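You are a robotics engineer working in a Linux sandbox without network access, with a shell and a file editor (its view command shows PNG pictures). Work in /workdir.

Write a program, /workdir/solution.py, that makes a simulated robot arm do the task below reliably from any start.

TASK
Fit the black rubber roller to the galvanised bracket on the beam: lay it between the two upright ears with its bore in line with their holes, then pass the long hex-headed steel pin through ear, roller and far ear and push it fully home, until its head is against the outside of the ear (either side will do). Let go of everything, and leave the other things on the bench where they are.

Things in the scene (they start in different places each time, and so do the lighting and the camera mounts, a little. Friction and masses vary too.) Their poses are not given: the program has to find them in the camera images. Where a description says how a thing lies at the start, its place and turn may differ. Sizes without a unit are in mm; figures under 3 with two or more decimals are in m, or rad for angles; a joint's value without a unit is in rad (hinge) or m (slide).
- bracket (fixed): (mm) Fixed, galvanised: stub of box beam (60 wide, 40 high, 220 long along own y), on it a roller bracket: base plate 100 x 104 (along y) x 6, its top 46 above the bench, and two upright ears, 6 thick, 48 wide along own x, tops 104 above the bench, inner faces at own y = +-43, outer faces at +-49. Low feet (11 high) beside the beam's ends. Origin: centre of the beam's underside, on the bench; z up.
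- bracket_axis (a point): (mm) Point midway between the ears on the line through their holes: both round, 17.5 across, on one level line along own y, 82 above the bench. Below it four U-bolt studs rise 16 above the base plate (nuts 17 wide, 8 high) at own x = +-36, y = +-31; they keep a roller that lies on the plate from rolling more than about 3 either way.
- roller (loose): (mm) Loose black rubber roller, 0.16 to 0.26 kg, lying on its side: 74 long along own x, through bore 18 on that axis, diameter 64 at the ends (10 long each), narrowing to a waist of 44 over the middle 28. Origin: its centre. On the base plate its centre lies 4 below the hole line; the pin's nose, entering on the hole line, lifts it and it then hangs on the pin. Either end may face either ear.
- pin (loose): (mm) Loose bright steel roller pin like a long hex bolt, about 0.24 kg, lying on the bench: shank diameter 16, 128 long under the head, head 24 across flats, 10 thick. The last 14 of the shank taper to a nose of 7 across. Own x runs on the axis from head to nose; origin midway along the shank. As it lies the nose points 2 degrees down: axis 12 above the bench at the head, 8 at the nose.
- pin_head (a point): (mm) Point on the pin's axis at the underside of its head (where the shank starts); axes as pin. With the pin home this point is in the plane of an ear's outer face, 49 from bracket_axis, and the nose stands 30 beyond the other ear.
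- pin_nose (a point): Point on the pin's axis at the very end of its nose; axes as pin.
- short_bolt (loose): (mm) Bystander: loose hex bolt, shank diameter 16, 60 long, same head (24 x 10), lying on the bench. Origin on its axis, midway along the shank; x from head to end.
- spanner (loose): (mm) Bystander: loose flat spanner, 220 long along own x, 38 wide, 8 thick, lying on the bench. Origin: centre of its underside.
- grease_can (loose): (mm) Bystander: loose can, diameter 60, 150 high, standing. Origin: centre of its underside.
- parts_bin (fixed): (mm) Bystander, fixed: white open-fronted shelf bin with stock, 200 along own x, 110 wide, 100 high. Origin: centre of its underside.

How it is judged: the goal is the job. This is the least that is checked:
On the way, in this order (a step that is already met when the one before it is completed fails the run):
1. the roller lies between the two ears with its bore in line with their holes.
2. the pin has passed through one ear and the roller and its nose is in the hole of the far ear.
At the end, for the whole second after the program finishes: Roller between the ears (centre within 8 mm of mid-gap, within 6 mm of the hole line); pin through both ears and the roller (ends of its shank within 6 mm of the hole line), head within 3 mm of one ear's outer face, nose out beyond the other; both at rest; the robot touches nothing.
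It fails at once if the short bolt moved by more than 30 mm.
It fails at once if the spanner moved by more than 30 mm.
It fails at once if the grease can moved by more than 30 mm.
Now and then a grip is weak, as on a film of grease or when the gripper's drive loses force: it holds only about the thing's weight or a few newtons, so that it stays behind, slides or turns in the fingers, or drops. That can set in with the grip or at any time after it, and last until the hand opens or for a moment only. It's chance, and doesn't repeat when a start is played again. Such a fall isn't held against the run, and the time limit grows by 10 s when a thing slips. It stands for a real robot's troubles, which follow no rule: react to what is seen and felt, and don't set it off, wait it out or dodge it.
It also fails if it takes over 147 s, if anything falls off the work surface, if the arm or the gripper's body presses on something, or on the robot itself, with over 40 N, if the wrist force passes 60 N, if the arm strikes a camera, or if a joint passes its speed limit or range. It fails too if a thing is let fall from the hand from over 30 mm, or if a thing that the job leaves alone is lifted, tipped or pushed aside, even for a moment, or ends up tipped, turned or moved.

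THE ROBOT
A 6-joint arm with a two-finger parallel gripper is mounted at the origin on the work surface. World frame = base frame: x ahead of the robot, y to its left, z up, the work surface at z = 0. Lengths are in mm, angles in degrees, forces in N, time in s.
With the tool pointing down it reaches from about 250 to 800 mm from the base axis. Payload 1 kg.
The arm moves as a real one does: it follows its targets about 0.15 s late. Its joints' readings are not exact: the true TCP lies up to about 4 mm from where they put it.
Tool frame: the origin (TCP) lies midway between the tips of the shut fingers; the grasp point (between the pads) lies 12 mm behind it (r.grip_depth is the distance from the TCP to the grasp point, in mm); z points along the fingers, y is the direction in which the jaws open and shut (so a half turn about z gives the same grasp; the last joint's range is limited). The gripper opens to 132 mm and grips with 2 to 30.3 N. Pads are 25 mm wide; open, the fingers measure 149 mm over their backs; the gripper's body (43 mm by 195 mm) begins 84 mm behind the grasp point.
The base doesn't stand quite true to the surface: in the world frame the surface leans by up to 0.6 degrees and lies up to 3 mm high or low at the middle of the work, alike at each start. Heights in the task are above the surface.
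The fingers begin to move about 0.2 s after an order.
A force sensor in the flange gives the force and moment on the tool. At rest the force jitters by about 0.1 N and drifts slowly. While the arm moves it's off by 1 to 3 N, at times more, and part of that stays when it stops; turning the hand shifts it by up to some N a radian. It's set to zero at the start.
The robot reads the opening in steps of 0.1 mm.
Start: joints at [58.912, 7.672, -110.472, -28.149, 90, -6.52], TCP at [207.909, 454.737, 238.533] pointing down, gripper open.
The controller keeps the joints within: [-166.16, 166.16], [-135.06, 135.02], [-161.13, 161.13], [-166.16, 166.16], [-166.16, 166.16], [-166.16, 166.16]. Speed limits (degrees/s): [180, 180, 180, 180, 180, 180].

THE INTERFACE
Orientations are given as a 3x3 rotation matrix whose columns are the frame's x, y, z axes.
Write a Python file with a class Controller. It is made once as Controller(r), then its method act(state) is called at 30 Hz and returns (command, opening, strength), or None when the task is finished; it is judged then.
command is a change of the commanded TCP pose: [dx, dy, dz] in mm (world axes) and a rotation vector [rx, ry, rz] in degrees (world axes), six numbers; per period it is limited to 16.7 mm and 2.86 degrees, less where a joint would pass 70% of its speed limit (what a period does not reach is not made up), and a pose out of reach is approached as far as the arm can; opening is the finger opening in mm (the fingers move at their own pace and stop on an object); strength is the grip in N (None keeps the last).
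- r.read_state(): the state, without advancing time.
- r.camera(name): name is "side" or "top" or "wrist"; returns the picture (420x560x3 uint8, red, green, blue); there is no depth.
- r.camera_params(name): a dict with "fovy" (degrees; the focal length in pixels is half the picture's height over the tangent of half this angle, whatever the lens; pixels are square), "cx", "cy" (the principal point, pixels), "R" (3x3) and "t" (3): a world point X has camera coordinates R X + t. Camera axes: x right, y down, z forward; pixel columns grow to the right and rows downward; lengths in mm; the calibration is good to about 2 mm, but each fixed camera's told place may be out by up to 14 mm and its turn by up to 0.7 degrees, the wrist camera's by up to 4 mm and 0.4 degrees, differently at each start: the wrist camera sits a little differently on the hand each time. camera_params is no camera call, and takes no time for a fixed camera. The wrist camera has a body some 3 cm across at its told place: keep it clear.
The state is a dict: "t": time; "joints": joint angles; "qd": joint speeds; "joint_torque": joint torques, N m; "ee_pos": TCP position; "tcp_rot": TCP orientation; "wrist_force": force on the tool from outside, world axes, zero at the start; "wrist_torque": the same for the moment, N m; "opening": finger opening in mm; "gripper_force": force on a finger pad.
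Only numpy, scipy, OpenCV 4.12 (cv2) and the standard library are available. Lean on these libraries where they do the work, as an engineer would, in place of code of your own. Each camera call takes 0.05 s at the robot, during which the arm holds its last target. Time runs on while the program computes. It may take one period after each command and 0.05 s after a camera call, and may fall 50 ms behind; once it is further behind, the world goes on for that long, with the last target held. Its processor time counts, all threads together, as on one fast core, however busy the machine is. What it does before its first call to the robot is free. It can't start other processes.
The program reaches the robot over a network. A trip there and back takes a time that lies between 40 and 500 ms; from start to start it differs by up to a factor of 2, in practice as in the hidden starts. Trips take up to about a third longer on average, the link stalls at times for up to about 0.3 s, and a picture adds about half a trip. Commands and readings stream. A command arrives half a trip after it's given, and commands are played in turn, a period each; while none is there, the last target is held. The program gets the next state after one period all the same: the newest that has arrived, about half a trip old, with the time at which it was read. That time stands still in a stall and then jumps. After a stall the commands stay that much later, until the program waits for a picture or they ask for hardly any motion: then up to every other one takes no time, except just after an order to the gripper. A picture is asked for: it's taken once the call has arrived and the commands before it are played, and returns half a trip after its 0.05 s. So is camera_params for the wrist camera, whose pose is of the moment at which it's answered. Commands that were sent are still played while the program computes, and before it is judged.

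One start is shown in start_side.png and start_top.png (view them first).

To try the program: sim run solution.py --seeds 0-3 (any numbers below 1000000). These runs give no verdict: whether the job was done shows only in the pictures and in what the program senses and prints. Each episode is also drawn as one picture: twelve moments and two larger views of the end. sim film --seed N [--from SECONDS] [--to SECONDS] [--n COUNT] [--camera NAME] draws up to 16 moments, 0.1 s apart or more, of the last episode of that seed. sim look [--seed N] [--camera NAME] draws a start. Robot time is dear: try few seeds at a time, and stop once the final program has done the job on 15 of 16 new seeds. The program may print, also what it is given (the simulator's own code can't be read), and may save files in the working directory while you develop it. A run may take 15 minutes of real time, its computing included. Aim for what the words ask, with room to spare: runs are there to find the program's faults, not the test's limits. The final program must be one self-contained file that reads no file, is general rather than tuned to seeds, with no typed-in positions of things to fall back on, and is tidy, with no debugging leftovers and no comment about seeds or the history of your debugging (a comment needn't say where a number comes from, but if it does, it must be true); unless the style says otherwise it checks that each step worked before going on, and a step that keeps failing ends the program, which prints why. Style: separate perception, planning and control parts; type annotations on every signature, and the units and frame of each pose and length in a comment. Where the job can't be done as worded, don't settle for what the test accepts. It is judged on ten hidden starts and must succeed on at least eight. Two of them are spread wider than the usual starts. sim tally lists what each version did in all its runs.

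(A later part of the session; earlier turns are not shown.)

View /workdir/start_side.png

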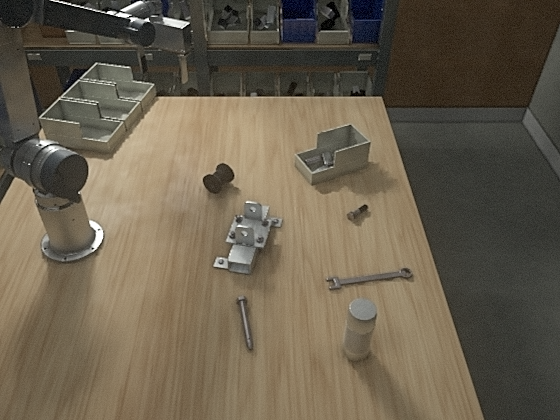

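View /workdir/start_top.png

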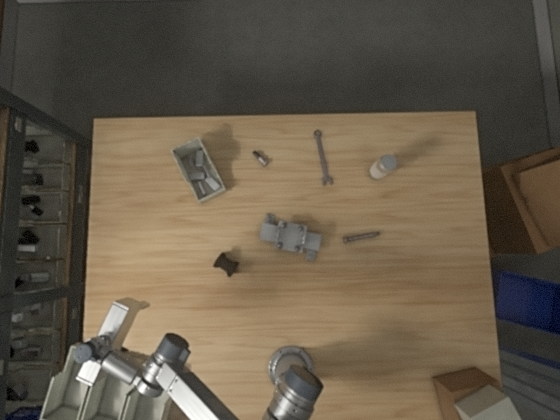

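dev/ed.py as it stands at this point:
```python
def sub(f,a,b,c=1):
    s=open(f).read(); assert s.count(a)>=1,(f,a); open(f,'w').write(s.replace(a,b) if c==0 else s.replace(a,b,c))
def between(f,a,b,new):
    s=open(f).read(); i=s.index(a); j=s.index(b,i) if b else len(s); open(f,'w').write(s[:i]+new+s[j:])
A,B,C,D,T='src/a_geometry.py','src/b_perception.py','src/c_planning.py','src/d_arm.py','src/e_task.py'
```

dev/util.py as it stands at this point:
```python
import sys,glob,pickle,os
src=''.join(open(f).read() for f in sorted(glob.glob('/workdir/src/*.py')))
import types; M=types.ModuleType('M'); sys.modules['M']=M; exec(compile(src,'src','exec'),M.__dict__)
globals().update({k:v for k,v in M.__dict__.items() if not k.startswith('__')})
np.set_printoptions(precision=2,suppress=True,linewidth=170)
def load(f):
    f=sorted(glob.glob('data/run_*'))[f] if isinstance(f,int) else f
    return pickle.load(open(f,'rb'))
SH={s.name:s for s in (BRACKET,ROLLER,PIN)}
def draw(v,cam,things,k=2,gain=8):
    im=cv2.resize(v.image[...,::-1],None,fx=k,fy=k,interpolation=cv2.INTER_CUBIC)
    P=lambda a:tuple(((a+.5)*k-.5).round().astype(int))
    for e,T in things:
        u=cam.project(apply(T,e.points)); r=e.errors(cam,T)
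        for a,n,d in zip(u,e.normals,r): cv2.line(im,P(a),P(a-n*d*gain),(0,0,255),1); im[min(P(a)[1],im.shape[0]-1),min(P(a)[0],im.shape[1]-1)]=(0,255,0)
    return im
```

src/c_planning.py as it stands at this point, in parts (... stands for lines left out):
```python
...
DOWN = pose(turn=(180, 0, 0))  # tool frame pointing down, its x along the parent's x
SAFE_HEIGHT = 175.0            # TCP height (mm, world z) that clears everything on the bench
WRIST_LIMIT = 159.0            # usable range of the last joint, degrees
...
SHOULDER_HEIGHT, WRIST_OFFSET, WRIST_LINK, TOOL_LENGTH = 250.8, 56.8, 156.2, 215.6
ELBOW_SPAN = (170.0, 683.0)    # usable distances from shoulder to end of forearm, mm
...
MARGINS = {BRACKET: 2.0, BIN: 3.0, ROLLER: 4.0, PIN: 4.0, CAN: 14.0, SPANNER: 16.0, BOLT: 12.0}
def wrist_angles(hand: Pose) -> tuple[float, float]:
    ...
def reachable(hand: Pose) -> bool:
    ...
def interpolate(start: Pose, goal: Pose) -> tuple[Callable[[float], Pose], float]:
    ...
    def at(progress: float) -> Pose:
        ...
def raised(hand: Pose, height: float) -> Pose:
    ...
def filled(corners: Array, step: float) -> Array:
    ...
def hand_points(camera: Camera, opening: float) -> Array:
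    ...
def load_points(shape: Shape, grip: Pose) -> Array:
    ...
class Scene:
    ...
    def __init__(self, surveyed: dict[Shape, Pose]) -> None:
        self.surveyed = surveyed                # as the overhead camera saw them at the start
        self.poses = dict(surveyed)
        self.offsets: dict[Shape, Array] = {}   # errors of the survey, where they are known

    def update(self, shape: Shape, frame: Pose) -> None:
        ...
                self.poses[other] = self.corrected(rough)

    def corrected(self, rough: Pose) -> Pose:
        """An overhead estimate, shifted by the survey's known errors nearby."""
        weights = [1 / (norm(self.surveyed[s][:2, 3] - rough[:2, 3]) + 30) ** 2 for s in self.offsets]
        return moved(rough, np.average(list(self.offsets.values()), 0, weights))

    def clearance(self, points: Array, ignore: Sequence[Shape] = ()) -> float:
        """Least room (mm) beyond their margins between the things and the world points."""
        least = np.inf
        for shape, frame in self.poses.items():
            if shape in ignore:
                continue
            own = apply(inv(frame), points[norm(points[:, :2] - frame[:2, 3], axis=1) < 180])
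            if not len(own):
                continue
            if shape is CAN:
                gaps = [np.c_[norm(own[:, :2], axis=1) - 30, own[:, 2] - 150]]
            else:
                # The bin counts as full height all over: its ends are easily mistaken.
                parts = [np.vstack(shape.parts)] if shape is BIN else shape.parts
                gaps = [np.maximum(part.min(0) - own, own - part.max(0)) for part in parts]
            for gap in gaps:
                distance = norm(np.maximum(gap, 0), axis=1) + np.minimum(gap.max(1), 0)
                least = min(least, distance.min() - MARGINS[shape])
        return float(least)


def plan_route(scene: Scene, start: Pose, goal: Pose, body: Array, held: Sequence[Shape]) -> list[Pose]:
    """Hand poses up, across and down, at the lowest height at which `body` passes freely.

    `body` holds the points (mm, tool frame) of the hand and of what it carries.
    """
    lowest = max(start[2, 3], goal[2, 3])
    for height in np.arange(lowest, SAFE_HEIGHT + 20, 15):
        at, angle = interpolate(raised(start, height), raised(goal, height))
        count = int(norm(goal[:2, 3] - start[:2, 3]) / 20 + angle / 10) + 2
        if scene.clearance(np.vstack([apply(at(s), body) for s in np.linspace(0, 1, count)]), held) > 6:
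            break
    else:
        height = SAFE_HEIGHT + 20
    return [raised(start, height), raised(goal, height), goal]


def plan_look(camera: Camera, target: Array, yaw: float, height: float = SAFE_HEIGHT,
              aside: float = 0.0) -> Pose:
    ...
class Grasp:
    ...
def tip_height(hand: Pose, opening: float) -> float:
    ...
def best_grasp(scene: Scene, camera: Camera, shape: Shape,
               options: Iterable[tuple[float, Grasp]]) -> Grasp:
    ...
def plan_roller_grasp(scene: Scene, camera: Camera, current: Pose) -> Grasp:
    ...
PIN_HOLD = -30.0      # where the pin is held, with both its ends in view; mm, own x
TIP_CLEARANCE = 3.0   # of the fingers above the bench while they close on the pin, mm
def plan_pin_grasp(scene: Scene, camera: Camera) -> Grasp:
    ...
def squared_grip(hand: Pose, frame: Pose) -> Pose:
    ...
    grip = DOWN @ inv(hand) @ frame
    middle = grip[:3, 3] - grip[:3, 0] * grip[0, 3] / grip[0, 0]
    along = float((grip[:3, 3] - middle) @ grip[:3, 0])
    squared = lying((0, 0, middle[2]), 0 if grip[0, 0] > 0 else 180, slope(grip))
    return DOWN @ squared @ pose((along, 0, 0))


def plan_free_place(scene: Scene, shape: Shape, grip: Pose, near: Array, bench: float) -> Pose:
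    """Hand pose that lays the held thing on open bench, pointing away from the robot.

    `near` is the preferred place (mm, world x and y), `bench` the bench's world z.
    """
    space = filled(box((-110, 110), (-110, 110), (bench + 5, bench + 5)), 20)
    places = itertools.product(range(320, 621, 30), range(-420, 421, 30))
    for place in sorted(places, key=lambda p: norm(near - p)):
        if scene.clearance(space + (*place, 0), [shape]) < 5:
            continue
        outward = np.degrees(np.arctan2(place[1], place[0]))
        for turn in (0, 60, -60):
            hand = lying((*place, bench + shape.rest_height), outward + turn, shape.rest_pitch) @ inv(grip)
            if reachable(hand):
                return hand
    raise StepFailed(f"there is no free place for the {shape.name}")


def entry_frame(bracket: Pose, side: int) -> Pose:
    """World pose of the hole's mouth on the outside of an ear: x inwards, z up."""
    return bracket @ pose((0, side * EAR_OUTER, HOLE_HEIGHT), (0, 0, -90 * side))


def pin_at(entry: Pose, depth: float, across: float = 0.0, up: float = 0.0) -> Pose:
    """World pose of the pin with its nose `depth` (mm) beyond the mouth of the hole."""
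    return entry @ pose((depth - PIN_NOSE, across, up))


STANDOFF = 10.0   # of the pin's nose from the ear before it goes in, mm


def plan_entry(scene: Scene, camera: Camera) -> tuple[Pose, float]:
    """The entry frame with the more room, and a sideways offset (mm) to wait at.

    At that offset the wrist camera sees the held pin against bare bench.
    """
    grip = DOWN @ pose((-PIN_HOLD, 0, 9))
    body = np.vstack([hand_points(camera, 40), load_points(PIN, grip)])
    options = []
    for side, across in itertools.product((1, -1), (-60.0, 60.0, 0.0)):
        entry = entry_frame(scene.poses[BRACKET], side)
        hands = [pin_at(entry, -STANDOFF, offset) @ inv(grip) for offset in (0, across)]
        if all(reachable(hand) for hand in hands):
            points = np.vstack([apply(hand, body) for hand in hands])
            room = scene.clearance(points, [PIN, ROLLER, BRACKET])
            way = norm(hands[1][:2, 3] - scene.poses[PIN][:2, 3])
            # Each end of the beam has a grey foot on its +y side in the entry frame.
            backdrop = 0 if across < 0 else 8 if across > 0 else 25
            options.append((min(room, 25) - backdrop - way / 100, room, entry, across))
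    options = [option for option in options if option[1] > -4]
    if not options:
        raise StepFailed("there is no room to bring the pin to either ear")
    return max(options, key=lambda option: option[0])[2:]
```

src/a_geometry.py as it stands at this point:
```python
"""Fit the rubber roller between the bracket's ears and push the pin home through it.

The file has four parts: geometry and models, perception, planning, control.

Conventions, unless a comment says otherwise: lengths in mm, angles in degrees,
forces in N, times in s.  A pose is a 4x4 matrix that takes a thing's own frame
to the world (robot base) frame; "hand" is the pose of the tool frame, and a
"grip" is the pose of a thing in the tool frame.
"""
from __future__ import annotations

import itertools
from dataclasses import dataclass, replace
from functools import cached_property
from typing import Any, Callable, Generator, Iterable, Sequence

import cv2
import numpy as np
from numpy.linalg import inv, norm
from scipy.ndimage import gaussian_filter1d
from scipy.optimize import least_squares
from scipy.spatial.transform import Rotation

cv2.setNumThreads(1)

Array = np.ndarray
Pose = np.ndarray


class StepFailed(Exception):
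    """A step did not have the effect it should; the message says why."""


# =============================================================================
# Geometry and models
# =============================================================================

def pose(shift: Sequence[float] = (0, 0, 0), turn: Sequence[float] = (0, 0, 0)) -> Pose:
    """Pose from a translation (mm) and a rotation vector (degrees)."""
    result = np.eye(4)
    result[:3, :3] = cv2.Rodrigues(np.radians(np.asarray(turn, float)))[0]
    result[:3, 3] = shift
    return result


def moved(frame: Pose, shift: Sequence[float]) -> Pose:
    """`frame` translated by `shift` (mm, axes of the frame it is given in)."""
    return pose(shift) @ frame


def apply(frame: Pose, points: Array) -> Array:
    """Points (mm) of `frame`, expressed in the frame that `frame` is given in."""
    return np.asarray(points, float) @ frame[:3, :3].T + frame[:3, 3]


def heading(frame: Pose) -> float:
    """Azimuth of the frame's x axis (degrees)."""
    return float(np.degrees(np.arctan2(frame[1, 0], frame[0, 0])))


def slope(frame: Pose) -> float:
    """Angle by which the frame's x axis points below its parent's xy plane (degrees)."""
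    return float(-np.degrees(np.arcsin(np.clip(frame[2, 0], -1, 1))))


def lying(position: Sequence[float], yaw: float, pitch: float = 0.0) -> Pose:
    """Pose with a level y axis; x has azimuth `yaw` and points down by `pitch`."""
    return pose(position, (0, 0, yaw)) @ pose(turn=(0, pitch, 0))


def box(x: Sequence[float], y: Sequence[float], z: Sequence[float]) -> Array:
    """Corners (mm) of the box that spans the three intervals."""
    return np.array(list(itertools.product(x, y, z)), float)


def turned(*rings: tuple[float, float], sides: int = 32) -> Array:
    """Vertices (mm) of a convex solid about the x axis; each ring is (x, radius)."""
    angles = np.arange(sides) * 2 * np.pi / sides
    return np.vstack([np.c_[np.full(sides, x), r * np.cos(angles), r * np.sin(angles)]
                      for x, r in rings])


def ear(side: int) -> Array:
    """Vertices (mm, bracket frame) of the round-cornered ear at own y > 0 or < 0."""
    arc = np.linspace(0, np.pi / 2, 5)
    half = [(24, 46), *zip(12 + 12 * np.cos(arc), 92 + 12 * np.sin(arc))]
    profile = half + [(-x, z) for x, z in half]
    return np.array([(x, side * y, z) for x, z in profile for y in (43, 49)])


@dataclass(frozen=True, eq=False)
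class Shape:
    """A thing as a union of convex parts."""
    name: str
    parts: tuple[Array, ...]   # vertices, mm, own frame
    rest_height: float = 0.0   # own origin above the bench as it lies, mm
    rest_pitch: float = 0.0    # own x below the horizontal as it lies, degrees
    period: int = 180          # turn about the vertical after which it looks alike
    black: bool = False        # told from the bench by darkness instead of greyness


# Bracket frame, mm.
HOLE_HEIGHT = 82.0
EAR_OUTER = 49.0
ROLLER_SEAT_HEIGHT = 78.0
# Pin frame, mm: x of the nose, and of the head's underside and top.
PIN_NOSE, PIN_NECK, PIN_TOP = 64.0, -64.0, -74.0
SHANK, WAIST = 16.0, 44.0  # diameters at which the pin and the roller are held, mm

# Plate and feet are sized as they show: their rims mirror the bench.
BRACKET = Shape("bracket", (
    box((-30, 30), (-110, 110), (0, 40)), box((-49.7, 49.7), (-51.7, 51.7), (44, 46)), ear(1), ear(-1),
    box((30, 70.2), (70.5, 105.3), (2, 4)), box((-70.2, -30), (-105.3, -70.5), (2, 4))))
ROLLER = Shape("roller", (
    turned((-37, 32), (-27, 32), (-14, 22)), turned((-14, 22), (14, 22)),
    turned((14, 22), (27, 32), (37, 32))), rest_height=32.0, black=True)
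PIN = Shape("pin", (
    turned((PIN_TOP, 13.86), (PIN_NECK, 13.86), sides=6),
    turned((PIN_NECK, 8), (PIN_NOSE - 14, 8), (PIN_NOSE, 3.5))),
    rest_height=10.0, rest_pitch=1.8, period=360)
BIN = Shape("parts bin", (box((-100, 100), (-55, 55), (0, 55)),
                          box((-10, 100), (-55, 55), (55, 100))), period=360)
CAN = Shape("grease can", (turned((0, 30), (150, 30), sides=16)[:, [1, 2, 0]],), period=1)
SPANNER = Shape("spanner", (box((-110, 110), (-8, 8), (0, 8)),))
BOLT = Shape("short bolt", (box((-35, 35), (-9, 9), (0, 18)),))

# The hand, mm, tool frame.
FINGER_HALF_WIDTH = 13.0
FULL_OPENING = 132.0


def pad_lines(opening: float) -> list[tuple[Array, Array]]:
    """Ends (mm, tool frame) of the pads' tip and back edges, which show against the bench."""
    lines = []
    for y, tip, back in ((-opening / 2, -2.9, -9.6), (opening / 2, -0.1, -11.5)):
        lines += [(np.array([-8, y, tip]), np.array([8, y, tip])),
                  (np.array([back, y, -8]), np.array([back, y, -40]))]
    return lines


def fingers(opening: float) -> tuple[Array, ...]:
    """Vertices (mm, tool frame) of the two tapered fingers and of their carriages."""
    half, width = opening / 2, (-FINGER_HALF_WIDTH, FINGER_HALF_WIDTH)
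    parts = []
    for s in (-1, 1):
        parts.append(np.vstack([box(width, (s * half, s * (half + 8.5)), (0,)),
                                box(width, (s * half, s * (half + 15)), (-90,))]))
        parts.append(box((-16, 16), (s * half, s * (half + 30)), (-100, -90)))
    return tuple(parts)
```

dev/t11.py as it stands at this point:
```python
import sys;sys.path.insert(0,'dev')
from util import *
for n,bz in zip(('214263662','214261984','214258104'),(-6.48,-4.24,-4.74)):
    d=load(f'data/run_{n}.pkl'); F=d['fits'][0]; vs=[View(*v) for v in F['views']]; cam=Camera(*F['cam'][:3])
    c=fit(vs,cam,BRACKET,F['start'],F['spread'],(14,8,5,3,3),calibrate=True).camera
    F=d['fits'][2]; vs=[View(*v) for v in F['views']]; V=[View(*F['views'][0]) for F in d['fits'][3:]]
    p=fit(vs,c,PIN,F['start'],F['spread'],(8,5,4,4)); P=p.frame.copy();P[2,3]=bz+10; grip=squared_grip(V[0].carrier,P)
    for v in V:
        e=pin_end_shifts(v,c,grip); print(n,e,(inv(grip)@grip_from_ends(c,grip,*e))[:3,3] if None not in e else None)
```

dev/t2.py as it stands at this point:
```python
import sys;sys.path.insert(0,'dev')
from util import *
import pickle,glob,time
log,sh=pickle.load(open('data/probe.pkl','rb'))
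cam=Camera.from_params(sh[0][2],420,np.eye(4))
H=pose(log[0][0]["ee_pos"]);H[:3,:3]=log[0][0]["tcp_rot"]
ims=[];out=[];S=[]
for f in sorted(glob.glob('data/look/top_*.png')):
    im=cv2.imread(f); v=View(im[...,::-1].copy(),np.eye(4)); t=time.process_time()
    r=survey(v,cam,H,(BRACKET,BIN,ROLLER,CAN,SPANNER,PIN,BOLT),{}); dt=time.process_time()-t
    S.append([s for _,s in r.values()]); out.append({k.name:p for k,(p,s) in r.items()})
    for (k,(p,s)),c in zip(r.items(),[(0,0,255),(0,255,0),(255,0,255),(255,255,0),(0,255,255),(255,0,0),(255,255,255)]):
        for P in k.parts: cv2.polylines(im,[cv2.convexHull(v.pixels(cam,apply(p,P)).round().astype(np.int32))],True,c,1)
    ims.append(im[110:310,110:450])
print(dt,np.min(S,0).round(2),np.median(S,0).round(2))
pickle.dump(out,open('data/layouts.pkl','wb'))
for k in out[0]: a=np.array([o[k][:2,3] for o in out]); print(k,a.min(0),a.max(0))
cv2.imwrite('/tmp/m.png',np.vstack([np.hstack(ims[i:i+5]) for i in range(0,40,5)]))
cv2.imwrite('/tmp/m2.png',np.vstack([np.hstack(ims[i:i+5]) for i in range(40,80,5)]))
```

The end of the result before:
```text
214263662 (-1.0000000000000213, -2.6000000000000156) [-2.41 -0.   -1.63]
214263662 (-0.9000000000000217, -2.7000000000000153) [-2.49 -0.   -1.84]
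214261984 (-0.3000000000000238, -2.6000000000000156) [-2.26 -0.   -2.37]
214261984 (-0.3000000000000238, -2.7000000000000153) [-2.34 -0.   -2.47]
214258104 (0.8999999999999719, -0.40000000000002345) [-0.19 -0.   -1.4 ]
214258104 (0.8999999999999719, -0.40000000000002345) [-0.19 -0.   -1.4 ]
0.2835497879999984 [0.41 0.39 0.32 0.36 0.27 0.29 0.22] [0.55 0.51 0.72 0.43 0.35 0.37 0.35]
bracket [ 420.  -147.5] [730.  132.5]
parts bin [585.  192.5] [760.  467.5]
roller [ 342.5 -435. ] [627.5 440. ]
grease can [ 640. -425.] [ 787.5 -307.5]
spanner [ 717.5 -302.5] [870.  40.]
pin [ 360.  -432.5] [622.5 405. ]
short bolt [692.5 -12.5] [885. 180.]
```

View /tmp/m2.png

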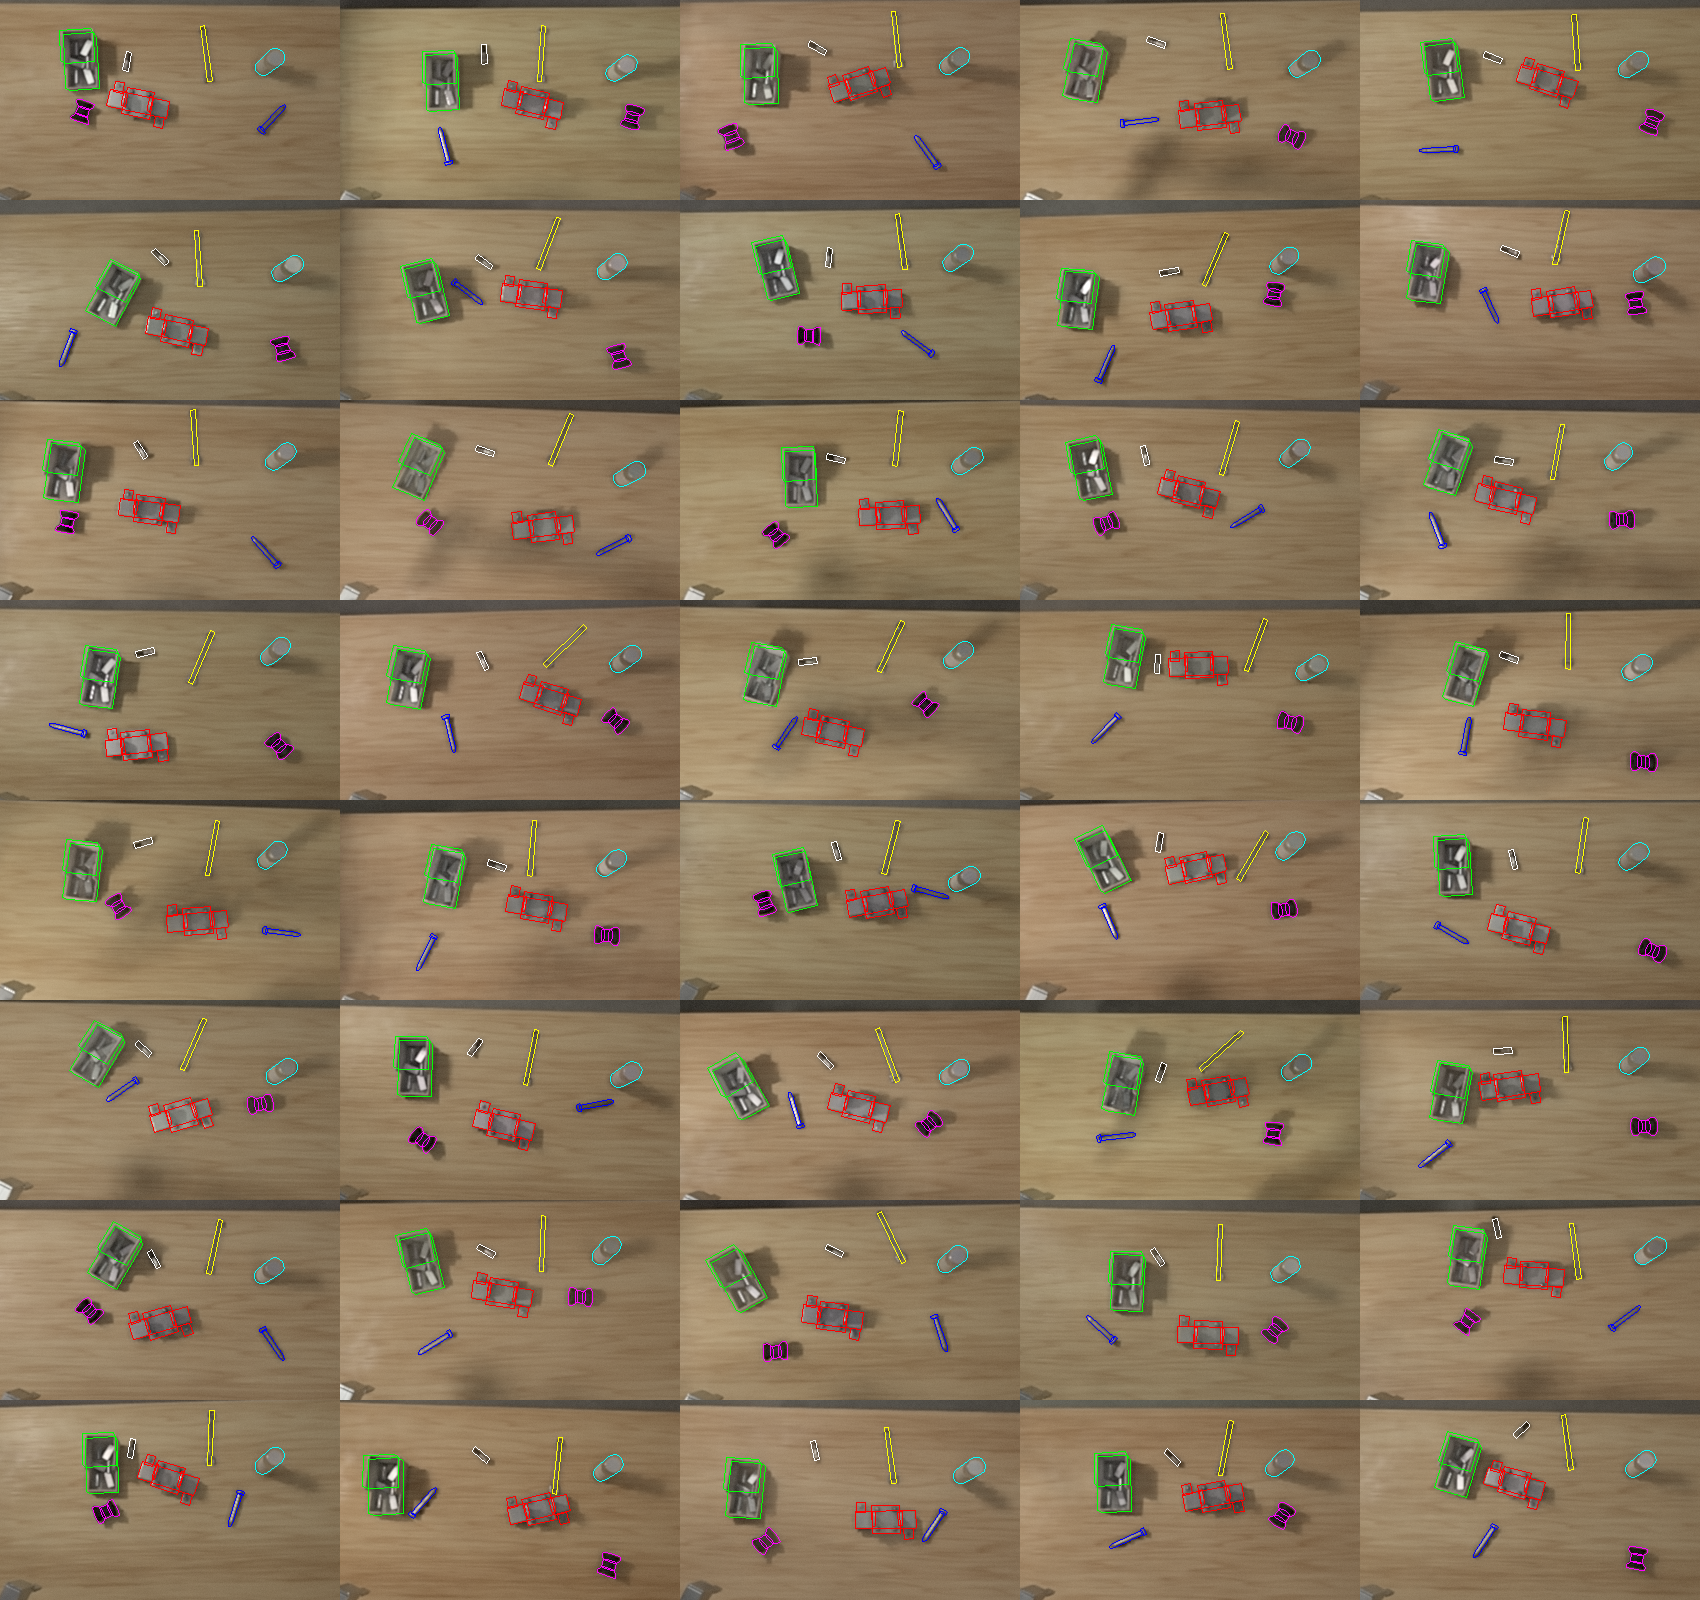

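```bash
cd /workdir; python3 - <<'E'
import sys;sys.path.insert(0,'dev')
from ed import *
sub(C,'''        self.offsets: dict[Shape, Array] = {}   # errors of the survey, where they are known
''','''        self.offsets: dict[Shape, Array] = {}   # errors of the survey, where they are known
''')
sub(C,'''    def clearance(''','''    def bench_height(self, near: Array) -> float:
        """World z (mm) of the bench about the world point `near`."""
        return float(self.corrected(pose((*near[:2], 0)))[2, 3])

    def clearance(''')
between(C,'def plan_free_place(','def entry_frame(','''def plan_free_place(scene: Scene, shape: Shape, grip: Pose, near: Array) -> Pose:
    """Hand pose that lays the held thing on open bench near the world point `near` (mm).

    The thing is left pointing away from the robot, where it is easy to grasp again.
    """
    space = filled(box((-110, 110), (-110, 110), (0, 0)), 20)
    places = itertools.product(range(340, 621, 30), range(-420, 421, 30))
    for place in sorted(places, key=lambda p: norm(near[:2] - p)):
        ground = np.array([*place, scene.bench_height(np.array(place))])
        if scene.clearance(space + ground + (0, 0, 3), [shape]) < 5:
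            continue
        outward = np.degrees(np.arctan2(place[1], place[0]))
        for turn in (0, 50, -50):
            laid = lying(ground + (0, 0, shape.rest_height + 2), outward + turn, shape.rest_pitch)
            if reachable(laid @ inv(grip)):
                return laid @ inv(grip)
    raise StepFailed(f"there is no free place for the {shape.name}")


def plan_seat(scene: Scene, grip: Pose, current: Pose) -> Pose:
    """Hand pose that rests the held roller on the base plate between the ears."""
    hands = [scene.poses[BRACKET] @ pose((0, 0, ROLLER_SEAT_HEIGHT), (0, 0, turn)) @ inv(grip)
             for turn in (90, -90)]
    hands = [hand for hand in hands if reachable(hand)]
    if not hands:
        raise StepFailed("the bracket is out of reach")
    return min(hands, key=lambda hand: abs(wrist_angles(hand)[1] - wrist_angles(current)[1]))


def is_seated(scene: Scene) -> bool:
    """Whether the roller lies between the ears with its bore along the hole line."""
    roller = inv(scene.poses[BRACKET]) @ scene.poses[ROLLER]
    x, y, z = roller[:3, 3]
    return bool(abs(x) < 4 and abs(y) < 8 and abs(z - ROLLER_SEAT_HEIGHT - 1) < 5
                and abs(roller[1, 0]) > np.cos(np.radians(7)))


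''')
sub(C,'''STANDOFF = 10.0 ''','''def find_entry(scene: Scene) -> tuple[Pose, float] | None:
    """The entry frame and the nose's depth (mm) if the pin sticks in one of the holes."""
    for side in (1, -1):
        entry = entry_frame(scene.poses[BRACKET], side)
        pin = inv(entry) @ scene.poses[PIN]
        depth = apply(pin, (PIN_NOSE, 0, 0))[0]
        if pin[0, 0] > 0.9 and depth > 3 and norm(apply(pin, (PIN_NOSE - depth, 0, 0))) < 10:
            return entry, float(depth)
    return None


def pusher_at(entry: Pose, depth: float, across: float = 0.0, up: float = 0.0) -> Pose:
    """Hand pose at which the shut fingers touch the head of a pin `depth` (mm) in."""
    return pin_at(entry, depth, across, up) @ pose((PIN_TOP - FINGER_HALF_WIDTH, 0, -13)) @ DOWN


HOME_DEPTH = PIN_NOSE - PIN_NECK   # of the nose with the head against the ear, mm
STANDOFF = 8.0 ''')
sub(A,'FINGER_HALF_WIDTH = 13.0','FINGER_HALF_WIDTH = 12.5')
between(C,'def plan_entry(',None,'''def plan_entry(scene: Scene, camera: Camera, grip: Pose, current: Pose) -> tuple[Pose, float]:
    """The entry frame with the more room, and a sideways offset (mm) to wait at.

    At that offset the wrist camera sees the held pin's nose against the bench.
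    """
    body = np.vstack([hand_points(camera, 40), load_points(PIN, grip)])
    options = []
    for side, across in itertools.product((1, -1), (-60.0, 60.0, 0.0)):
        entry = entry_frame(scene.poses[BRACKET], side)
        hands = [pin_at(entry, -STANDOFF, offset) @ inv(grip) for offset in (0, across)]
        if all(reachable(hand) for hand in hands):
            points = np.vstack([apply(hand, body) for hand in hands])
            room = scene.clearance(points, [PIN, ROLLER, BRACKET])
            effort = (norm(hands[1][:2, 3] - current[:2, 3]) / 100
                      + abs(wrist_angles(hands[1])[1] - wrist_angles(current)[1]) / 60)
            # Each end of the beam has a grey foot on its +y side in the entry frame.
            backdrop = 0 if across < 0 else 8 if across > 0 else 20
            if room > -4:
                options.append((min(room, 25) - backdrop - effort, entry, across))
    if not options:
        raise StepFailed("there is no room to bring the pin to either ear")
    return max(options, key=lambda option: option[0])[1:]


''')
sub(C,'''def plan_route(scene: Scene, start: Pose, goal: Pose, body: Array, held: Sequence[Shape]) -> list[Pose]:''','''def plan_route(scene: Scene, start: Pose, goal: Pose, body: Array, held: Shape,
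               lowest: float) -> list[Pose]:''')
sub(C,'''what it carries.
    """
    lowest = max(start[2, 3], goal[2, 3])
    for height in np.arange(lowest,''','''what it carries;
    the TCP crosses at `lowest` (mm, world z) or above.
    """
    for height in np.arange(max(lowest, start[2, 3], goal[2, 3]),''')
sub(C,"]), held) > 6:","]), [held]) > 5:")
# perception helper that locates a loose thing in two wrist views
open(B,'a').write('''def loose_poses(view: View, camera: Camera, shape: Shape, guess: Pose, bench: float,
                others: dict[Shape, Pose]) -> list[tuple[Pose, float, bool]]:
    """Ways in which the roller or the pin may lie near `guess` in a wrist view.

    Each is (world pose, match score, whether it is on the bench); `bench` is the
    bench's world z (mm).  Near the bracket a dropped thing may also lie on it, lean
    against it or stick in a hole.
    """
    evidence, unknown = view.evidence(shape), view.hidden(camera)
    if not shape.black:
        for other, frame in others.items():
            unknown |= view.cover(camera, other.parts, frame, 2 if other is BRACKET else 8)
    evidence = np.where(unknown, np.float32(0.3), evidence)

    def best_match(height: float, pitch: float) -> tuple[Pose, float]:
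        start = lying((*guess[:2, 3], bench + height), 0, pitch)
        rough, _ = search(view, camera, evidence, shape, start, (90, 90), range(0, shape.period, 6), 3.0, 0.6)
        flips = [lying(rough[:3, 3], heading(rough) + flip, pitch) for flip in range(0, shape.period, 180)]
        return max((search(view, camera, evidence, shape, frame, (12, 12), range(-6, 7, 2), 1.0, 0.6)
                    for frame in flips), key=lambda match: match[1])

    flat = best_match(shape.rest_height, shape.rest_pitch)
    ways = [(*flat, True)]
    middle = apply(inv(others[BRACKET]), flat[0][:3, 3])
    if abs(middle[0]) < 110 and abs(middle[1]) < 190:
        propped = ([(80, 0), (60, 30), (60, -30), (100, 20), (100, -20)] if shape is ROLLER
                   else [(78, -6), (32, -18), (32, 18), (50, 0)])  # (height, pitch)
        ways += [(*best_match(*way), False) for way in propped]
    return ways


def locate_loose(views: Sequence[View], camera: Camera, shape: Shape,
                 ways: Iterable[tuple[Pose, float, bool]], bracket: Pose) -> Pose | None:
    """World pose from the way of lying that fits the wrist views best, if any fits."""
    screen = (BRACKET.parts[2:4] if shape.black else BRACKET.parts, bracket)
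    last = 3 if shape.black else 4  # the pin's own shadow lies right beside it
    best, best_support = None, 0.45
    for start, _, on_bench in ways:
        spread = (5, 5, 2.5, 0.01, 0.3, 5) if on_bench else (8, 8, 15, 0.01, 12, 5)
        reaches = (8, 5, last, last) if on_bench else (14, 10, 6, last, last)
        result = fit(views, camera, shape, start, spread, reaches, screen=screen)
        support = result.support - (0 if on_bench else 0.08)
        if support > best_support:
            best, best_support = lying(result.frame[:3, 3], heading(result.frame), slope(result.frame)), support
        if on_bench and support > 0.7:
            break
    return best


''')
E
cat > src/e_task.py <<'E'
ATTEMPTS = 4          # at each stage, before the program gives up
GENTLE_GRIP = 15.0    # N: lets a jammed part slide in the fingers before the wrist is overloaded
PUSH_FROM = 62.0      # depth (mm) from which the pin rests safely and can be pushed by its head


class Task:
    """The job, stage by stage.  Poses are world poses in mm, grips are in the tool frame."""

    def __init__(self, robot: Any) -> None:
        self.robot = robot
        self.arm = Arm(robot)
        self.park = self.arm.hand          # out of the overhead camera's way
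        self.camera: Camera                # on the wrist
        self.overhead: Camera
        self.scene: Scene
        self.load: tuple[Shape, Pose] | None = None   # what is held, and its grip

    def report(self, text: str) -> None:
        """Print a line of progress."""
        print(f"{self.arm.state['t']:5.1f} s  {text}")

    def run(self) -> Steps:
        """Do the whole job; a stage that keeps failing ends it."""
        stages = (("surveying the bench", self.survey_bench), ("measuring the bracket", self.measure_bracket),
                  ("seating the roller", self.seat_roller), ("fitting the pin", self.fit_pin),
                  ("checking the result", self.check_result))
        for name, stage in stages:
            for _ in range(ATTEMPTS):
                try:
                    yield from stage()
                    break
                except StepFailed as failure:
                    self.report(f"{name} failed: {failure}")
                    yield from self.recover()
            else:
                self.report(f"gave up: {name} failed {ATTEMPTS} times")
                return
        self.report("done")

    def recover(self) -> Steps:
        """Get the hand empty and up, whatever went wrong."""
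        arm = self.arm
        try:
            if self.load is not None and arm.held_width is not None:
                yield from self.put_down()
            elif 5 < arm.state["opening"] < 70:
                yield from arm.release(arm.state["opening"] + 14)
        except StepFailed as failure:
            self.report(f"emptying the hand failed: {failure}")
        if self.load is not None:  # it fell, so it is to be looked for under the hand
            shape, grip = self.load
            self.scene.poses[shape] = arm.hand @ grip
        self.load, arm.held_width = None, None
        yield from self.rise()

    # ---- Looking

    def rise(self) -> Steps:
        """Lift the empty hand clear of everything and open it wide."""
        yield from self.arm.move(raised(self.arm.target, SAFE_HEIGHT))
        self.arm.order_fingers(FULL_OPENING)

    def look(self, target: Array, yaw: float, aside: float = 0.0, exact: bool = False) -> Steps:
        """Return a wrist View of the world point `target`; `exact` waits for full rest."""
        yield from self.rise()
        yield from self.arm.move(plan_look(self.camera, target, yaw, aside=aside))
        if exact:
            yield from self.arm.settle()
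        return (yield from self.arm.picture("wrist", settled=exact))

    def survey_bench(self) -> Steps:
        """Read the calibrations and find everything roughly from overhead."""
        view = yield from self.arm.picture("top", settled=True)
        rows = len(view.image)
        self.overhead = Camera.from_params(self.robot.camera_params("top"), rows, np.eye(4))
        self.camera = Camera.from_params(self.robot.camera_params("wrist"), rows, self.arm.hand)
        found = survey(view, self.overhead, self.arm.hand, (BRACKET, BIN, ROLLER, CAN, SPANNER, PIN, BOLT), {})
        for shape in (BRACKET, ROLLER, PIN):
            if found[shape][1] < 0.15:
                raise StepFailed(f"the {shape.name} is not to be seen")
        self.scene = Scene({shape: frame for shape, (frame, score) in found.items() if score >= 0.15})

    def measure_bracket(self) -> Steps:
        """Measure the bracket from three sides, which also calibrates the wrist camera."""
        rough, views = self.scene.poses[BRACKET], []
        facing = (heading(rough) + 90) % 180 - 90
        for turn in (90, 0, -90):
            views.append((yield from self.look(apply(rough, (0, 0, 30)), facing + turn, exact=True)))
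            if len(views) == 1:
                rough, _ = search(views[0], self.camera, views[0].evidence(BRACKET), BRACKET, rough,
                                  (45, 45), range(-8, 9, 2), 1.5)
        result = fit(views, self.camera, BRACKET, rough, (8, 8, 4, 0.4, 0.4, 3), (14, 8, 5, 3, 3), calibrate=True)
        if result.support < 0.65:
            raise StepFailed("its outline does not fit the pictures")
        self.camera = result.camera
        self.scene.update(BRACKET, result.frame)

    def locate(self, shape: Shape) -> Steps:
        """Find the roller or the pin from close up, asking the overhead camera if it has gone."""
        scene = self.scene
        others = {other: frame for other, frame in scene.poses.items() if other is not shape}
        guess = scene.poses[shape]
        for from_overhead in (False, True):
            if from_overhead:
                yield from self.arm.move(self.park)
                view = yield from self.arm.picture("top")
                guess = scene.corrected(survey(view, self.overhead, self.arm.hand, [shape], others)[shape][0])
            yaw = heading(guess)
            if shape is ROLLER and np.cos(np.radians(yaw - heading(self.arm.target))) < 0:
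                yaw += 180
            first = yield from self.look(guess[:3, 3], yaw, aside=-45)
            ways = loose_poses(first, self.camera, shape, guess, scene.bench_height(guess[:3, 3]), others)
            likely, score, _ = max(ways, key=lambda way: way[1])
            if score < 0.35:
                continue
            second = yield from self.look(likely[:3, 3], heading(first.carrier), aside=45)
            frame = locate_loose([first, second], self.camera, shape, ways, scene.poses[BRACKET])
            if frame is not None:
                scene.update(shape, frame)
                return
        raise StepFailed(f"the {shape.name} was not found")

    def inspect_roller(self) -> Steps:
        """Measure the roller where it ought to be, between the ears."""
        bracket = self.scene.poses[BRACKET]
        seat = bracket @ pose((0, 0, ROLLER_SEAT_HEIGHT), (0, 0, 90))
        view = yield from self.look(seat[:3, 3], heading(self.arm.target))
        result = fit([view], self.camera, ROLLER, seat, (5, 3, 3, 0.01, 1, 3), (12, 8, 5, 3),
                     screen=(BRACKET.parts[2:4], bracket))
        self.scene.poses[ROLLER] = result.frame
        if result.support < 0.5 or not is_seated(self.scene):
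            raise StepFailed("the roller is not in line between the ears")

    # ---- Handling

    def pick(self, shape: Shape, grasp: Grasp, width: float) -> Steps:
        """Go down to a grasp, feeling for obstacles at the end, and close on `width` (mm)."""
        arm = self.arm
        arm.order_fingers(grasp.opening)
        yield from arm.move(raised(grasp.hand, SAFE_HEIGHT))
        free_force = arm.state["wrist_force"][2]
        yield from arm.move(moved(grasp.hand, (0, 0, 3 if shape is PIN else 0)))
        yield from arm.settle()
        if arm.force_zero[2] - free_force > 8:
            raise StepFailed(f"the hand struck something above the {shape.name}")
        if shape is PIN:
            contact = yield from arm.press(grasp.hand, 4, 2)
            if contact is not None:
                yield from arm.move(moved(contact, (0, 0, TIP_CLEARANCE)))
                yield from arm.settle()
        yield from arm.grasp(width)
        self.load = shape, squared_grip(arm.hand, self.scene.poses[shape])

    def carry(self, goal: Pose, lowest: float = 0.0) -> Steps:
        """Take the held thing to the hand pose `goal`, no higher than is needed."""
        shape, grip = self.load
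        body = np.vstack([hand_points(self.camera, self.arm.state["opening"]), load_points(shape, grip)])
        start = self.arm.target
        yield from self.arm.move(*plan_route(self.scene, start, goal, body, shape, max(lowest, start[2, 3] + 20)))

    def put_down(self, may_hang: bool = True) -> Steps:
        """Lay the held thing on open bench and let go of it."""
        arm, (shape, grip) = self.arm, self.load
        hand = plan_free_place(self.scene, shape, grip, arm.target[:3, 3])
        if may_hang and shape is PIN:
            # A pin that has turned nose down is swung level again about its nose.
            reach = PIN_NOSE - PIN_HOLD
            back = -(hand @ grip)[:3, 0]
            arc = [moved(hand, back * reach * (np.cos(a) - 1) + (0, 0, reach * np.sin(a)))
                   for a in np.radians((75, 40, 0))]
            yield from self.carry(arc[0])
            arm.strength = GENTLE_GRIP / 2
            yield from arm.move(*arc[1:], speed=90)
        else:
            yield from self.carry(hand)
        yield from arm.settle()
        yield from arm.release(arm.state["opening"] + 22)
        self.scene.poses[shape], self.load = hand @ grip, None

    # ---- The roller

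    def seat_roller(self) -> Steps:
        """Lay the roller on the base plate between the ears."""
        arm = self.arm
        yield from self.locate(ROLLER)
        if is_seated(self.scene):
            return
        yield from self.pick(ROLLER, plan_roller_grasp(self.scene, self.camera, arm.target), WAIST)
        grip = self.load[1]
        yield from self.carry(moved(plan_seat(self.scene, grip, arm.target), (0, 0, 68)))

        view = yield from arm.picture("wrist")
        held = fit([view], self.camera, ROLLER, view.carrier @ grip, (3, 0.7, 5, 0.01, 2, 0.7), (16, 8, 5, 3))
        if held.support < 0.55:
            raise StepFailed("the roller has shifted in the fingers")
        seat = plan_seat(self.scene, inv(view.carrier) @ held.frame, arm.target)
        arm.strength = GENTLE_GRIP
        yield from arm.move(moved(seat, (0, 0, 62)), moved(seat, (0, 0, 2.5)), speed=110)
        yield from arm.settle()
        yield from arm.press(moved(seat, (0, 0, -4)), 3, 2)
        yield from arm.release(WAIST + 16)
        self.load = None
        yield from self.inspect_roller()
        self.report("roller seated")

    # ---- The pin

    def fit_pin(self) -> Steps:
        """Pass the pin through ear and roller by hand, then push it home."""
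        yield from self.locate(PIN)
        sticking = find_entry(self.scene)
        if sticking is None:
            yield from self.pick_pin()
            entry, depth = yield from self.offer_pin()
            depth = yield from self.insert_pin(entry, depth)
        else:
            entry, depth = sticking
            if depth < PUSH_FROM:
                yield from self.pick(PIN, plan_pin_grasp(self.scene, self.camera), SHANK)
                depth = yield from self.insert_pin(entry, depth)
            else:
                self.arm.order_fingers(0.0)
                yield from self.arm.move(raised(pusher_at(entry, depth - 10), SAFE_HEIGHT))
        yield from self.push_home(entry, depth)

    def pick_pin(self) -> Steps:
        """Grasp the pin ready for the hole, first moving it if it lies awkwardly."""
        grasp = plan_pin_grasp(self.scene, self.camera)
        if not grasp.usable:
            self.report("moving the pin to a better place")
            yield from self.pick(PIN, grasp, SHANK)
            yield from self.put_down(may_hang=False)
            yield from self.locate(PIN)
            grasp = plan_pin_grasp(self.scene, self.camera)
            if not grasp.usable:
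                raise StepFailed("the pin still lies awkwardly")
        yield from self.pick(PIN, grasp, SHANK)

        view = yield from self.arm.picture("wrist", settled=True)
        grip = self.load[1]
        head, nose = pin_end_shifts(view, self.camera, grip)
        if head is None or nose is None:
            raise StepFailed("the pin's ends are not where they should be in the fingers")
        self.load = PIN, grip_from_ends(self.camera, grip, head, nose)

    def offer_pin(self) -> Steps:
        """Bring the pin beside an ear and check that it has not moved in the fingers.

        Returns the entry frame and the (negative) depth of the nose, mm.
        """
        grip = self.load[1]
        entry, across = plan_entry(self.scene, self.camera, grip, self.arm.target)
        yield from self.carry(pin_at(entry, -STANDOFF, across) @ inv(grip))
        view = yield from self.arm.picture("wrist")
        head, nose = pin_end_shifts(view, self.camera, grip)
        if head is None or nose is None or abs(head - nose) > 1.0 or abs(nose) > 2.5:
            raise StepFailed("the pin has slipped in the fingers")
        return entry, -STANDOFF

    def insert_pin(self, entry: Pose, depth: float) -> Steps:
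        """Feed the held pin in from `depth` as far as the fingers allow, and let go of it.

        Returns the depth reached, mm.
        """
        arm, grip = self.arm, self.load[1]
        deepest = PIN_NOSE - inv(grip)[0, 3] - FINGER_HALF_WIDTH - 4
        # The nose is aimed a little towards the roller's bore, which it has to catch.
        roller = inv(entry) @ self.scene.poses[ROLLER]
        towards = float(np.clip(apply(roller, (-37 * np.sign(roller[0, 0]), 0, 0))[1] / 3, -0.8, 0.8))
        arm.strength = GENTLE_GRIP
        for across, up in ((0, -0.3), (0, -2.5), (0, 2.5)):
            aim = (towards + across, up)
            yield from arm.move(pin_at(entry, max(depth, -5), *aim) @ inv(grip), speed=120)
            yield from arm.settle()
            contact = yield from arm.press(pin_at(entry, deepest, *aim) @ inv(grip), 14, 7, give=0.08)
            view = yield from arm.picture("wrist")
            head, _ = pin_end_shifts(view, self.camera, grip)
            reached = apply(inv(entry) @ view.carrier @ grip, (PIN_NOSE + (head or 0.0), 0, 0))[0]
            if head is None or reached >= PUSH_FROM or (contact is not None and reached > 25):
                break
            self.report(f"the pin stopped {reached:.0f} mm in; drawing it back")
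            grip, depth = grip @ pose((head, 0, 0)), -5
            yield from arm.move(arm.target @ pose((-reached - 5, 0, 0)), speed=40)
        else:
            yield from arm.move(pin_at(entry, -STANDOFF - 10) @ inv(grip))
            raise StepFailed("the pin does not go in")

        yield from arm.release(42)
        self.scene.poses[PIN], self.load = pin_at(entry, reached if head is not None else 45), None
        if head is None or reached < PUSH_FROM:
            raise StepFailed("the pin slid in the fingers, or stuck, on its way in")
        yield from arm.move(pusher_at(entry, reached - 7), speed=150)
        yield from arm.release(0.0)
        return reached

    def push_home(self, entry: Pose, depth: float) -> Steps:
        """Push the pin, now `depth` (mm) in, with the shut fingers until its head meets the ear."""
        arm = self.arm
        # If the nose catches on the far ear, the head is steered a little on the next try.
        for across, up in ((0, 0), (0, -4), (4, 0), (-4, 0)):
            yield from arm.move(pusher_at(entry, depth - 5), speed=150)
            yield from arm.settle()
            contact = yield from arm.press(pusher_at(entry, HOME_DEPTH + 9, across, up), 14, 4.5, give=0.03)
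            if contact is None:
                break
            depth = (inv(pusher_at(entry, 0)) @ contact)[0, 3]
            if depth > HOME_DEPTH - 1.5:
                break
            self.report(f"the pin stopped {HOME_DEPTH - depth:.0f} mm short")
        yield from arm.move(arm.target @ pose((-12, 0, 0)))
        if contact is None or depth > HOME_DEPTH + 6:
            raise StepFailed("the fingers did not meet the pin's head")
        self.scene.poses[PIN] = pin_at(entry, depth)
        if depth <= HOME_DEPTH - 1.5:
            raise StepFailed("the pin does not go home")
        self.report(f"pin home: its head was felt {depth - HOME_DEPTH:+.1f} mm from where it belongs")

    def check_result(self) -> Steps:
        """Look at the finished assembly, with the hand clear of it."""
        yield from self.inspect_roller()


class Controller:
    """Adapter between the robot's 30 Hz calls and the task's routine."""

    def __init__(self, r: Any) -> None:
        self.task = Task(r)
        self.steps = self.task.run()

    def act(self, state: dict[str, Any]) -> Command | None:
        """The next command, or None when the job is over."""
        self.task.arm.state = state
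        return next(self.steps, None)
E
cat > dev/trace.py <<'E'


def _trace():
    P0=Arm.press
    def press(s,goal,limit,lead,give=0.0):
        t=s.state['t']; R=s.target[:3,:3]*[1,-1,-1]; g=P0(s,goal,limit,lead,give); Fs=[]
        try:
            while True:
                c=next(g); Fs.append(s.force@R); yield c
        except StopIteration as e: r=e.value
        Fs=np.array(Fs+[s.force@R]); n=len(Fs)
        print('      press %.1f-%.1f'%(t,s.state['t']),'hit' if r is not None else 'free','off goal',(s.hand[:3,3]-goal[:3,3])@R,'F',*[np.round(Fs[int(n*a):int(n*a)+8].mean(0),1) for a in ((.3,.6,.85) if lead>3 else ())],Fs[-1].round(1))
        return r
    Arm.press=press
    E0=pin_end_shifts
    def ends(v,c,g):
        r=E0(v,c,g); print('      ends',[None if x is None else round(x,1) for x in r],'grip',g[:3,3]); return r
    globals()['pin_end_shifts']=ends
    F0=fit
    def f(views,camera,shape,start,*a,**k):
        r=F0(views,camera,shape,start,*a,**k); print('      fit',shape.name,len(views),r.frame[:3,3],'moved',(inv(start)@r.frame)[:3,3],'yaw %.1f pitch %.1f sup %.2f'%(heading(r.frame),slope(r.frame),r.support)); return r
    globals()['fit']=f
_trace()
E
cat > dev/mk.sh <<'E'
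cd /workdir; cat src/*.py > solution.py; cat solution.py dev/trace.py $1 dev/wrap.py > dev/logged.py
E
sh dev/mk.sh; cat > dev/t12.py <<'E'
import sys;sys.path.insert(0,'dev')
from util import *
import time
L=pickle.load(open('data/layouts.pkl','rb')); cam=Camera(*load(-1)['fits'][0]['cam'][:3]); SS={s.name:s for s in MARGINS}
cur=lying((500,0,175),-90)@DOWN
for i,l in enumerate(L):
    sc=Scene({SS[k]:v for k,v in l.items()}); sc.update(BRACKET,l['bracket']); out=[]; t=time.process_time()
    try:
        g=plan_roller_grasp(sc,cam,cur); tilt=np.degrees(np.arccos(-g.hand[2,2])); room=sc.clearance(apply(g.hand,hand_points(cam,g.opening)),[ROLLER])
        if tilt>1 or room<6: out.append('roller tilt %.0f room %.0f'%(tilt,room))
        grip=squared_grip(g.hand,l['roller']); plan_seat(sc,grip,cur); sc.poses[ROLLER]=l['bracket']@pose((0,0,78),(0,0,90))
        for flip in (0,180):
            sc.poses[PIN]=lying(l['pin'][:3,3],heading(l['pin'])+flip,1.8)
            g=plan_pin_grasp(sc,cam); tilt=np.degrees(np.arccos(min(1,-g.hand[2,2]))); room=sc.clearance(apply(g.hand,hand_points(cam,g.opening)),[PIN]); grip=squared_grip(g.hand,sc.poses[PIN])
            sk=(heading(g.hand)-heading(sc.poses[PIN])+180)%360-180
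            if tilt>1 or room<6 or not g.usable or abs(sk)>1: out.append('pin%d tilt %.0f skew %.0f room %.0f usable %d depth %.1f'%(flip,tilt,sk,room,g.usable,-grip[2,3]))
            if not g.usable: plan_free_place(sc,PIN,grip,g.hand[:3,3])
            else: E,ac=plan_entry(sc,cam,grip,g.hand)
        if ac!=-60: out.append(f'across {ac}')
    except StepFailed as e: out.append('FAIL '+str(e))
    if out: print(100+i,out,round(time.process_time()-t,2))
E
python3 dev/t12.py
```

```text
102 ['pin180 tilt 4 skew -8 room 55 usable 1 depth 5.1'] 0.08
103 ['pin180 tilt 0 skew 24 room 33 usable 1 depth 7.0'] 0.08
105 ['pin180 tilt 0 skew 16 room 46 usable 1 depth 7.0'] 0.08
107 ['pin180 tilt 0 skew 8 room 53 usable 1 depth 7.0'] 0.08
111 ['pin180 tilt 0 skew 16 room 82 usable 1 depth 7.0'] 0.08
114 ['pin0 tilt 0 skew 8 room inf usable 1 depth 7.0'] 0.08
115 ['pin0 tilt 8 skew 0 room 8 usable 1 depth 3.8'] 0.08
116 ['pin0 tilt 0 skew 8 room 35 usable 1 depth 7.0'] 0.08
117 ['roller tilt 6 room 16', 'pin0 tilt 4 skew 16 room 5 usable 1 depth 4.9', 'pin180 tilt 8 skew 0 room 7 usable 1 depth 3.8'] 0.09
118 ['pin0 tilt 8 skew 0 room 8 usable 1 depth 3.8', 'pin180 tilt 8 skew 0 room 8 usable 1 depth 3.8'] 0.09
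121 ['roller tilt 12 room 10', 'pin0 tilt 8 skew 0 room 11 usable 1 depth 3.8'] 0.09
122 ['pin0 tilt 0 skew 8 room 88 usable 1 depth 7.0'] 0.08
123 ['pin180 tilt 4 skew 0 room 3 usable 1 depth 5.4'] 0.08
124 ['pin0 tilt 4 skew -8 room 125 usable 1 depth 5.1'] 0.08
125 ['pin180 tilt 8 skew 0 room 9 usable 1 depth 3.8'] 0.08
128 ['pin180 tilt 4 skew 0 room 10 usable 1 depth 5.4'] 0.08
129 ['pin0 tilt 4 skew 8 room 52 usable 1 depth 5.1'] 0.08
130 ['pin180 tilt 0 skew -8 room 70 usable 1 depth 7.0'] 0.08
131 ['pin0 tilt 0 skew 16 room inf usable 1 depth 7.0'] 0.08
132 ['pin0 tilt 4 skew -24 room 7 usable 1 depth 4.8'] 0.1
135 ['pin180 tilt 4 skew -16 room 75 usable 1 depth 4.9'] 0.08
136 ['pin180 tilt 8 skew 0 room 12 usable 1 depth 3.8'] 0.08
139 ['pin180 tilt 8 skew 0 room 12 usable 1 depth 3.8'] 0.08
140 ['pin180 tilt 4 skew -16 room 27 usable 1 depth 4.9'] 0.08
141 ['pin180 tilt 0 skew -16 room 74 usable 1 depth 7.0'] 0.08
146 ['pin0 tilt 8 skew 0 room 11 usable 1 depth 3.8'] 0.08
148 ['roller tilt 18 room 50'] 0.08
149 ['pin0 tilt 0 skew 8 room 83 usable 1 depth 7.0'] 0.08
151 ['pin0 tilt 0 skew -8 room 103 usable 1 depth 7.0'] 0.08
154 ['pin180 tilt 0 skew -16 room 63 usable 1 depth 7.0'] 0.08
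155 ['pin0 tilt 4 skew 0 room 10 usable 1 depth 5.4'] 0.08
156 ['pin0 tilt 0 skew -16 room 42 usable 1 depth 7.0'] 0.08
157 ['pin180 tilt 0 skew 8 room 5 usable 1 depth 7.0'] 0.08
162 ['roller tilt 6 room 16', 'pin0 tilt 0 skew -8 room 8 usable 1 depth 7.0', 'pin180 tilt 0 skew 16 room 4 usable 1 depth 7.0'] 0.1
163 ['pin0 tilt 0 skew -24 room 62 usable 1 depth 7.0'] 0.08
165 ['pin0 tilt 4 skew 0 room 7 usable 1 depth 5.4', 'pin180 tilt 8 skew 0 room 9 usable 1 depth 3.8'] 0.08
167 ['pin180 tilt 0 skew 24 room 25 usable 1 depth 7.0'] 0.08
168 ['pin0 tilt 8 skew 0 room 14 usable 1 depth 3.8', 'pin180 tilt 8 skew 0 room 11 usable 1 depth 3.8'] 0.08
173 ['pin0 tilt 4 skew 0 room 6 usable 1 depth 5.4', 'pin180 tilt 4 skew 8 room 6 usable 1 depth 5.1'] 0.08
174 ['pin180 tilt 0 skew -8 room 97 usable 1 depth 7.0'] 0.07
175 ['roller tilt 6 room 15', 'pin0 tilt 0 skew 16 room 81 usable 1 depth 7.0'] 0.08
176 ['pin0 tilt 8 skew 0 room 8 usable 1 depth 3.8'] 0.08
177 ['pin0 tilt 0 skew -24 room 54 usable 1 depth 7.0'] 0.08
178 ['pin0 tilt 8 skew 0 room 14 usable 1 depth 3.8'] 0.08
```

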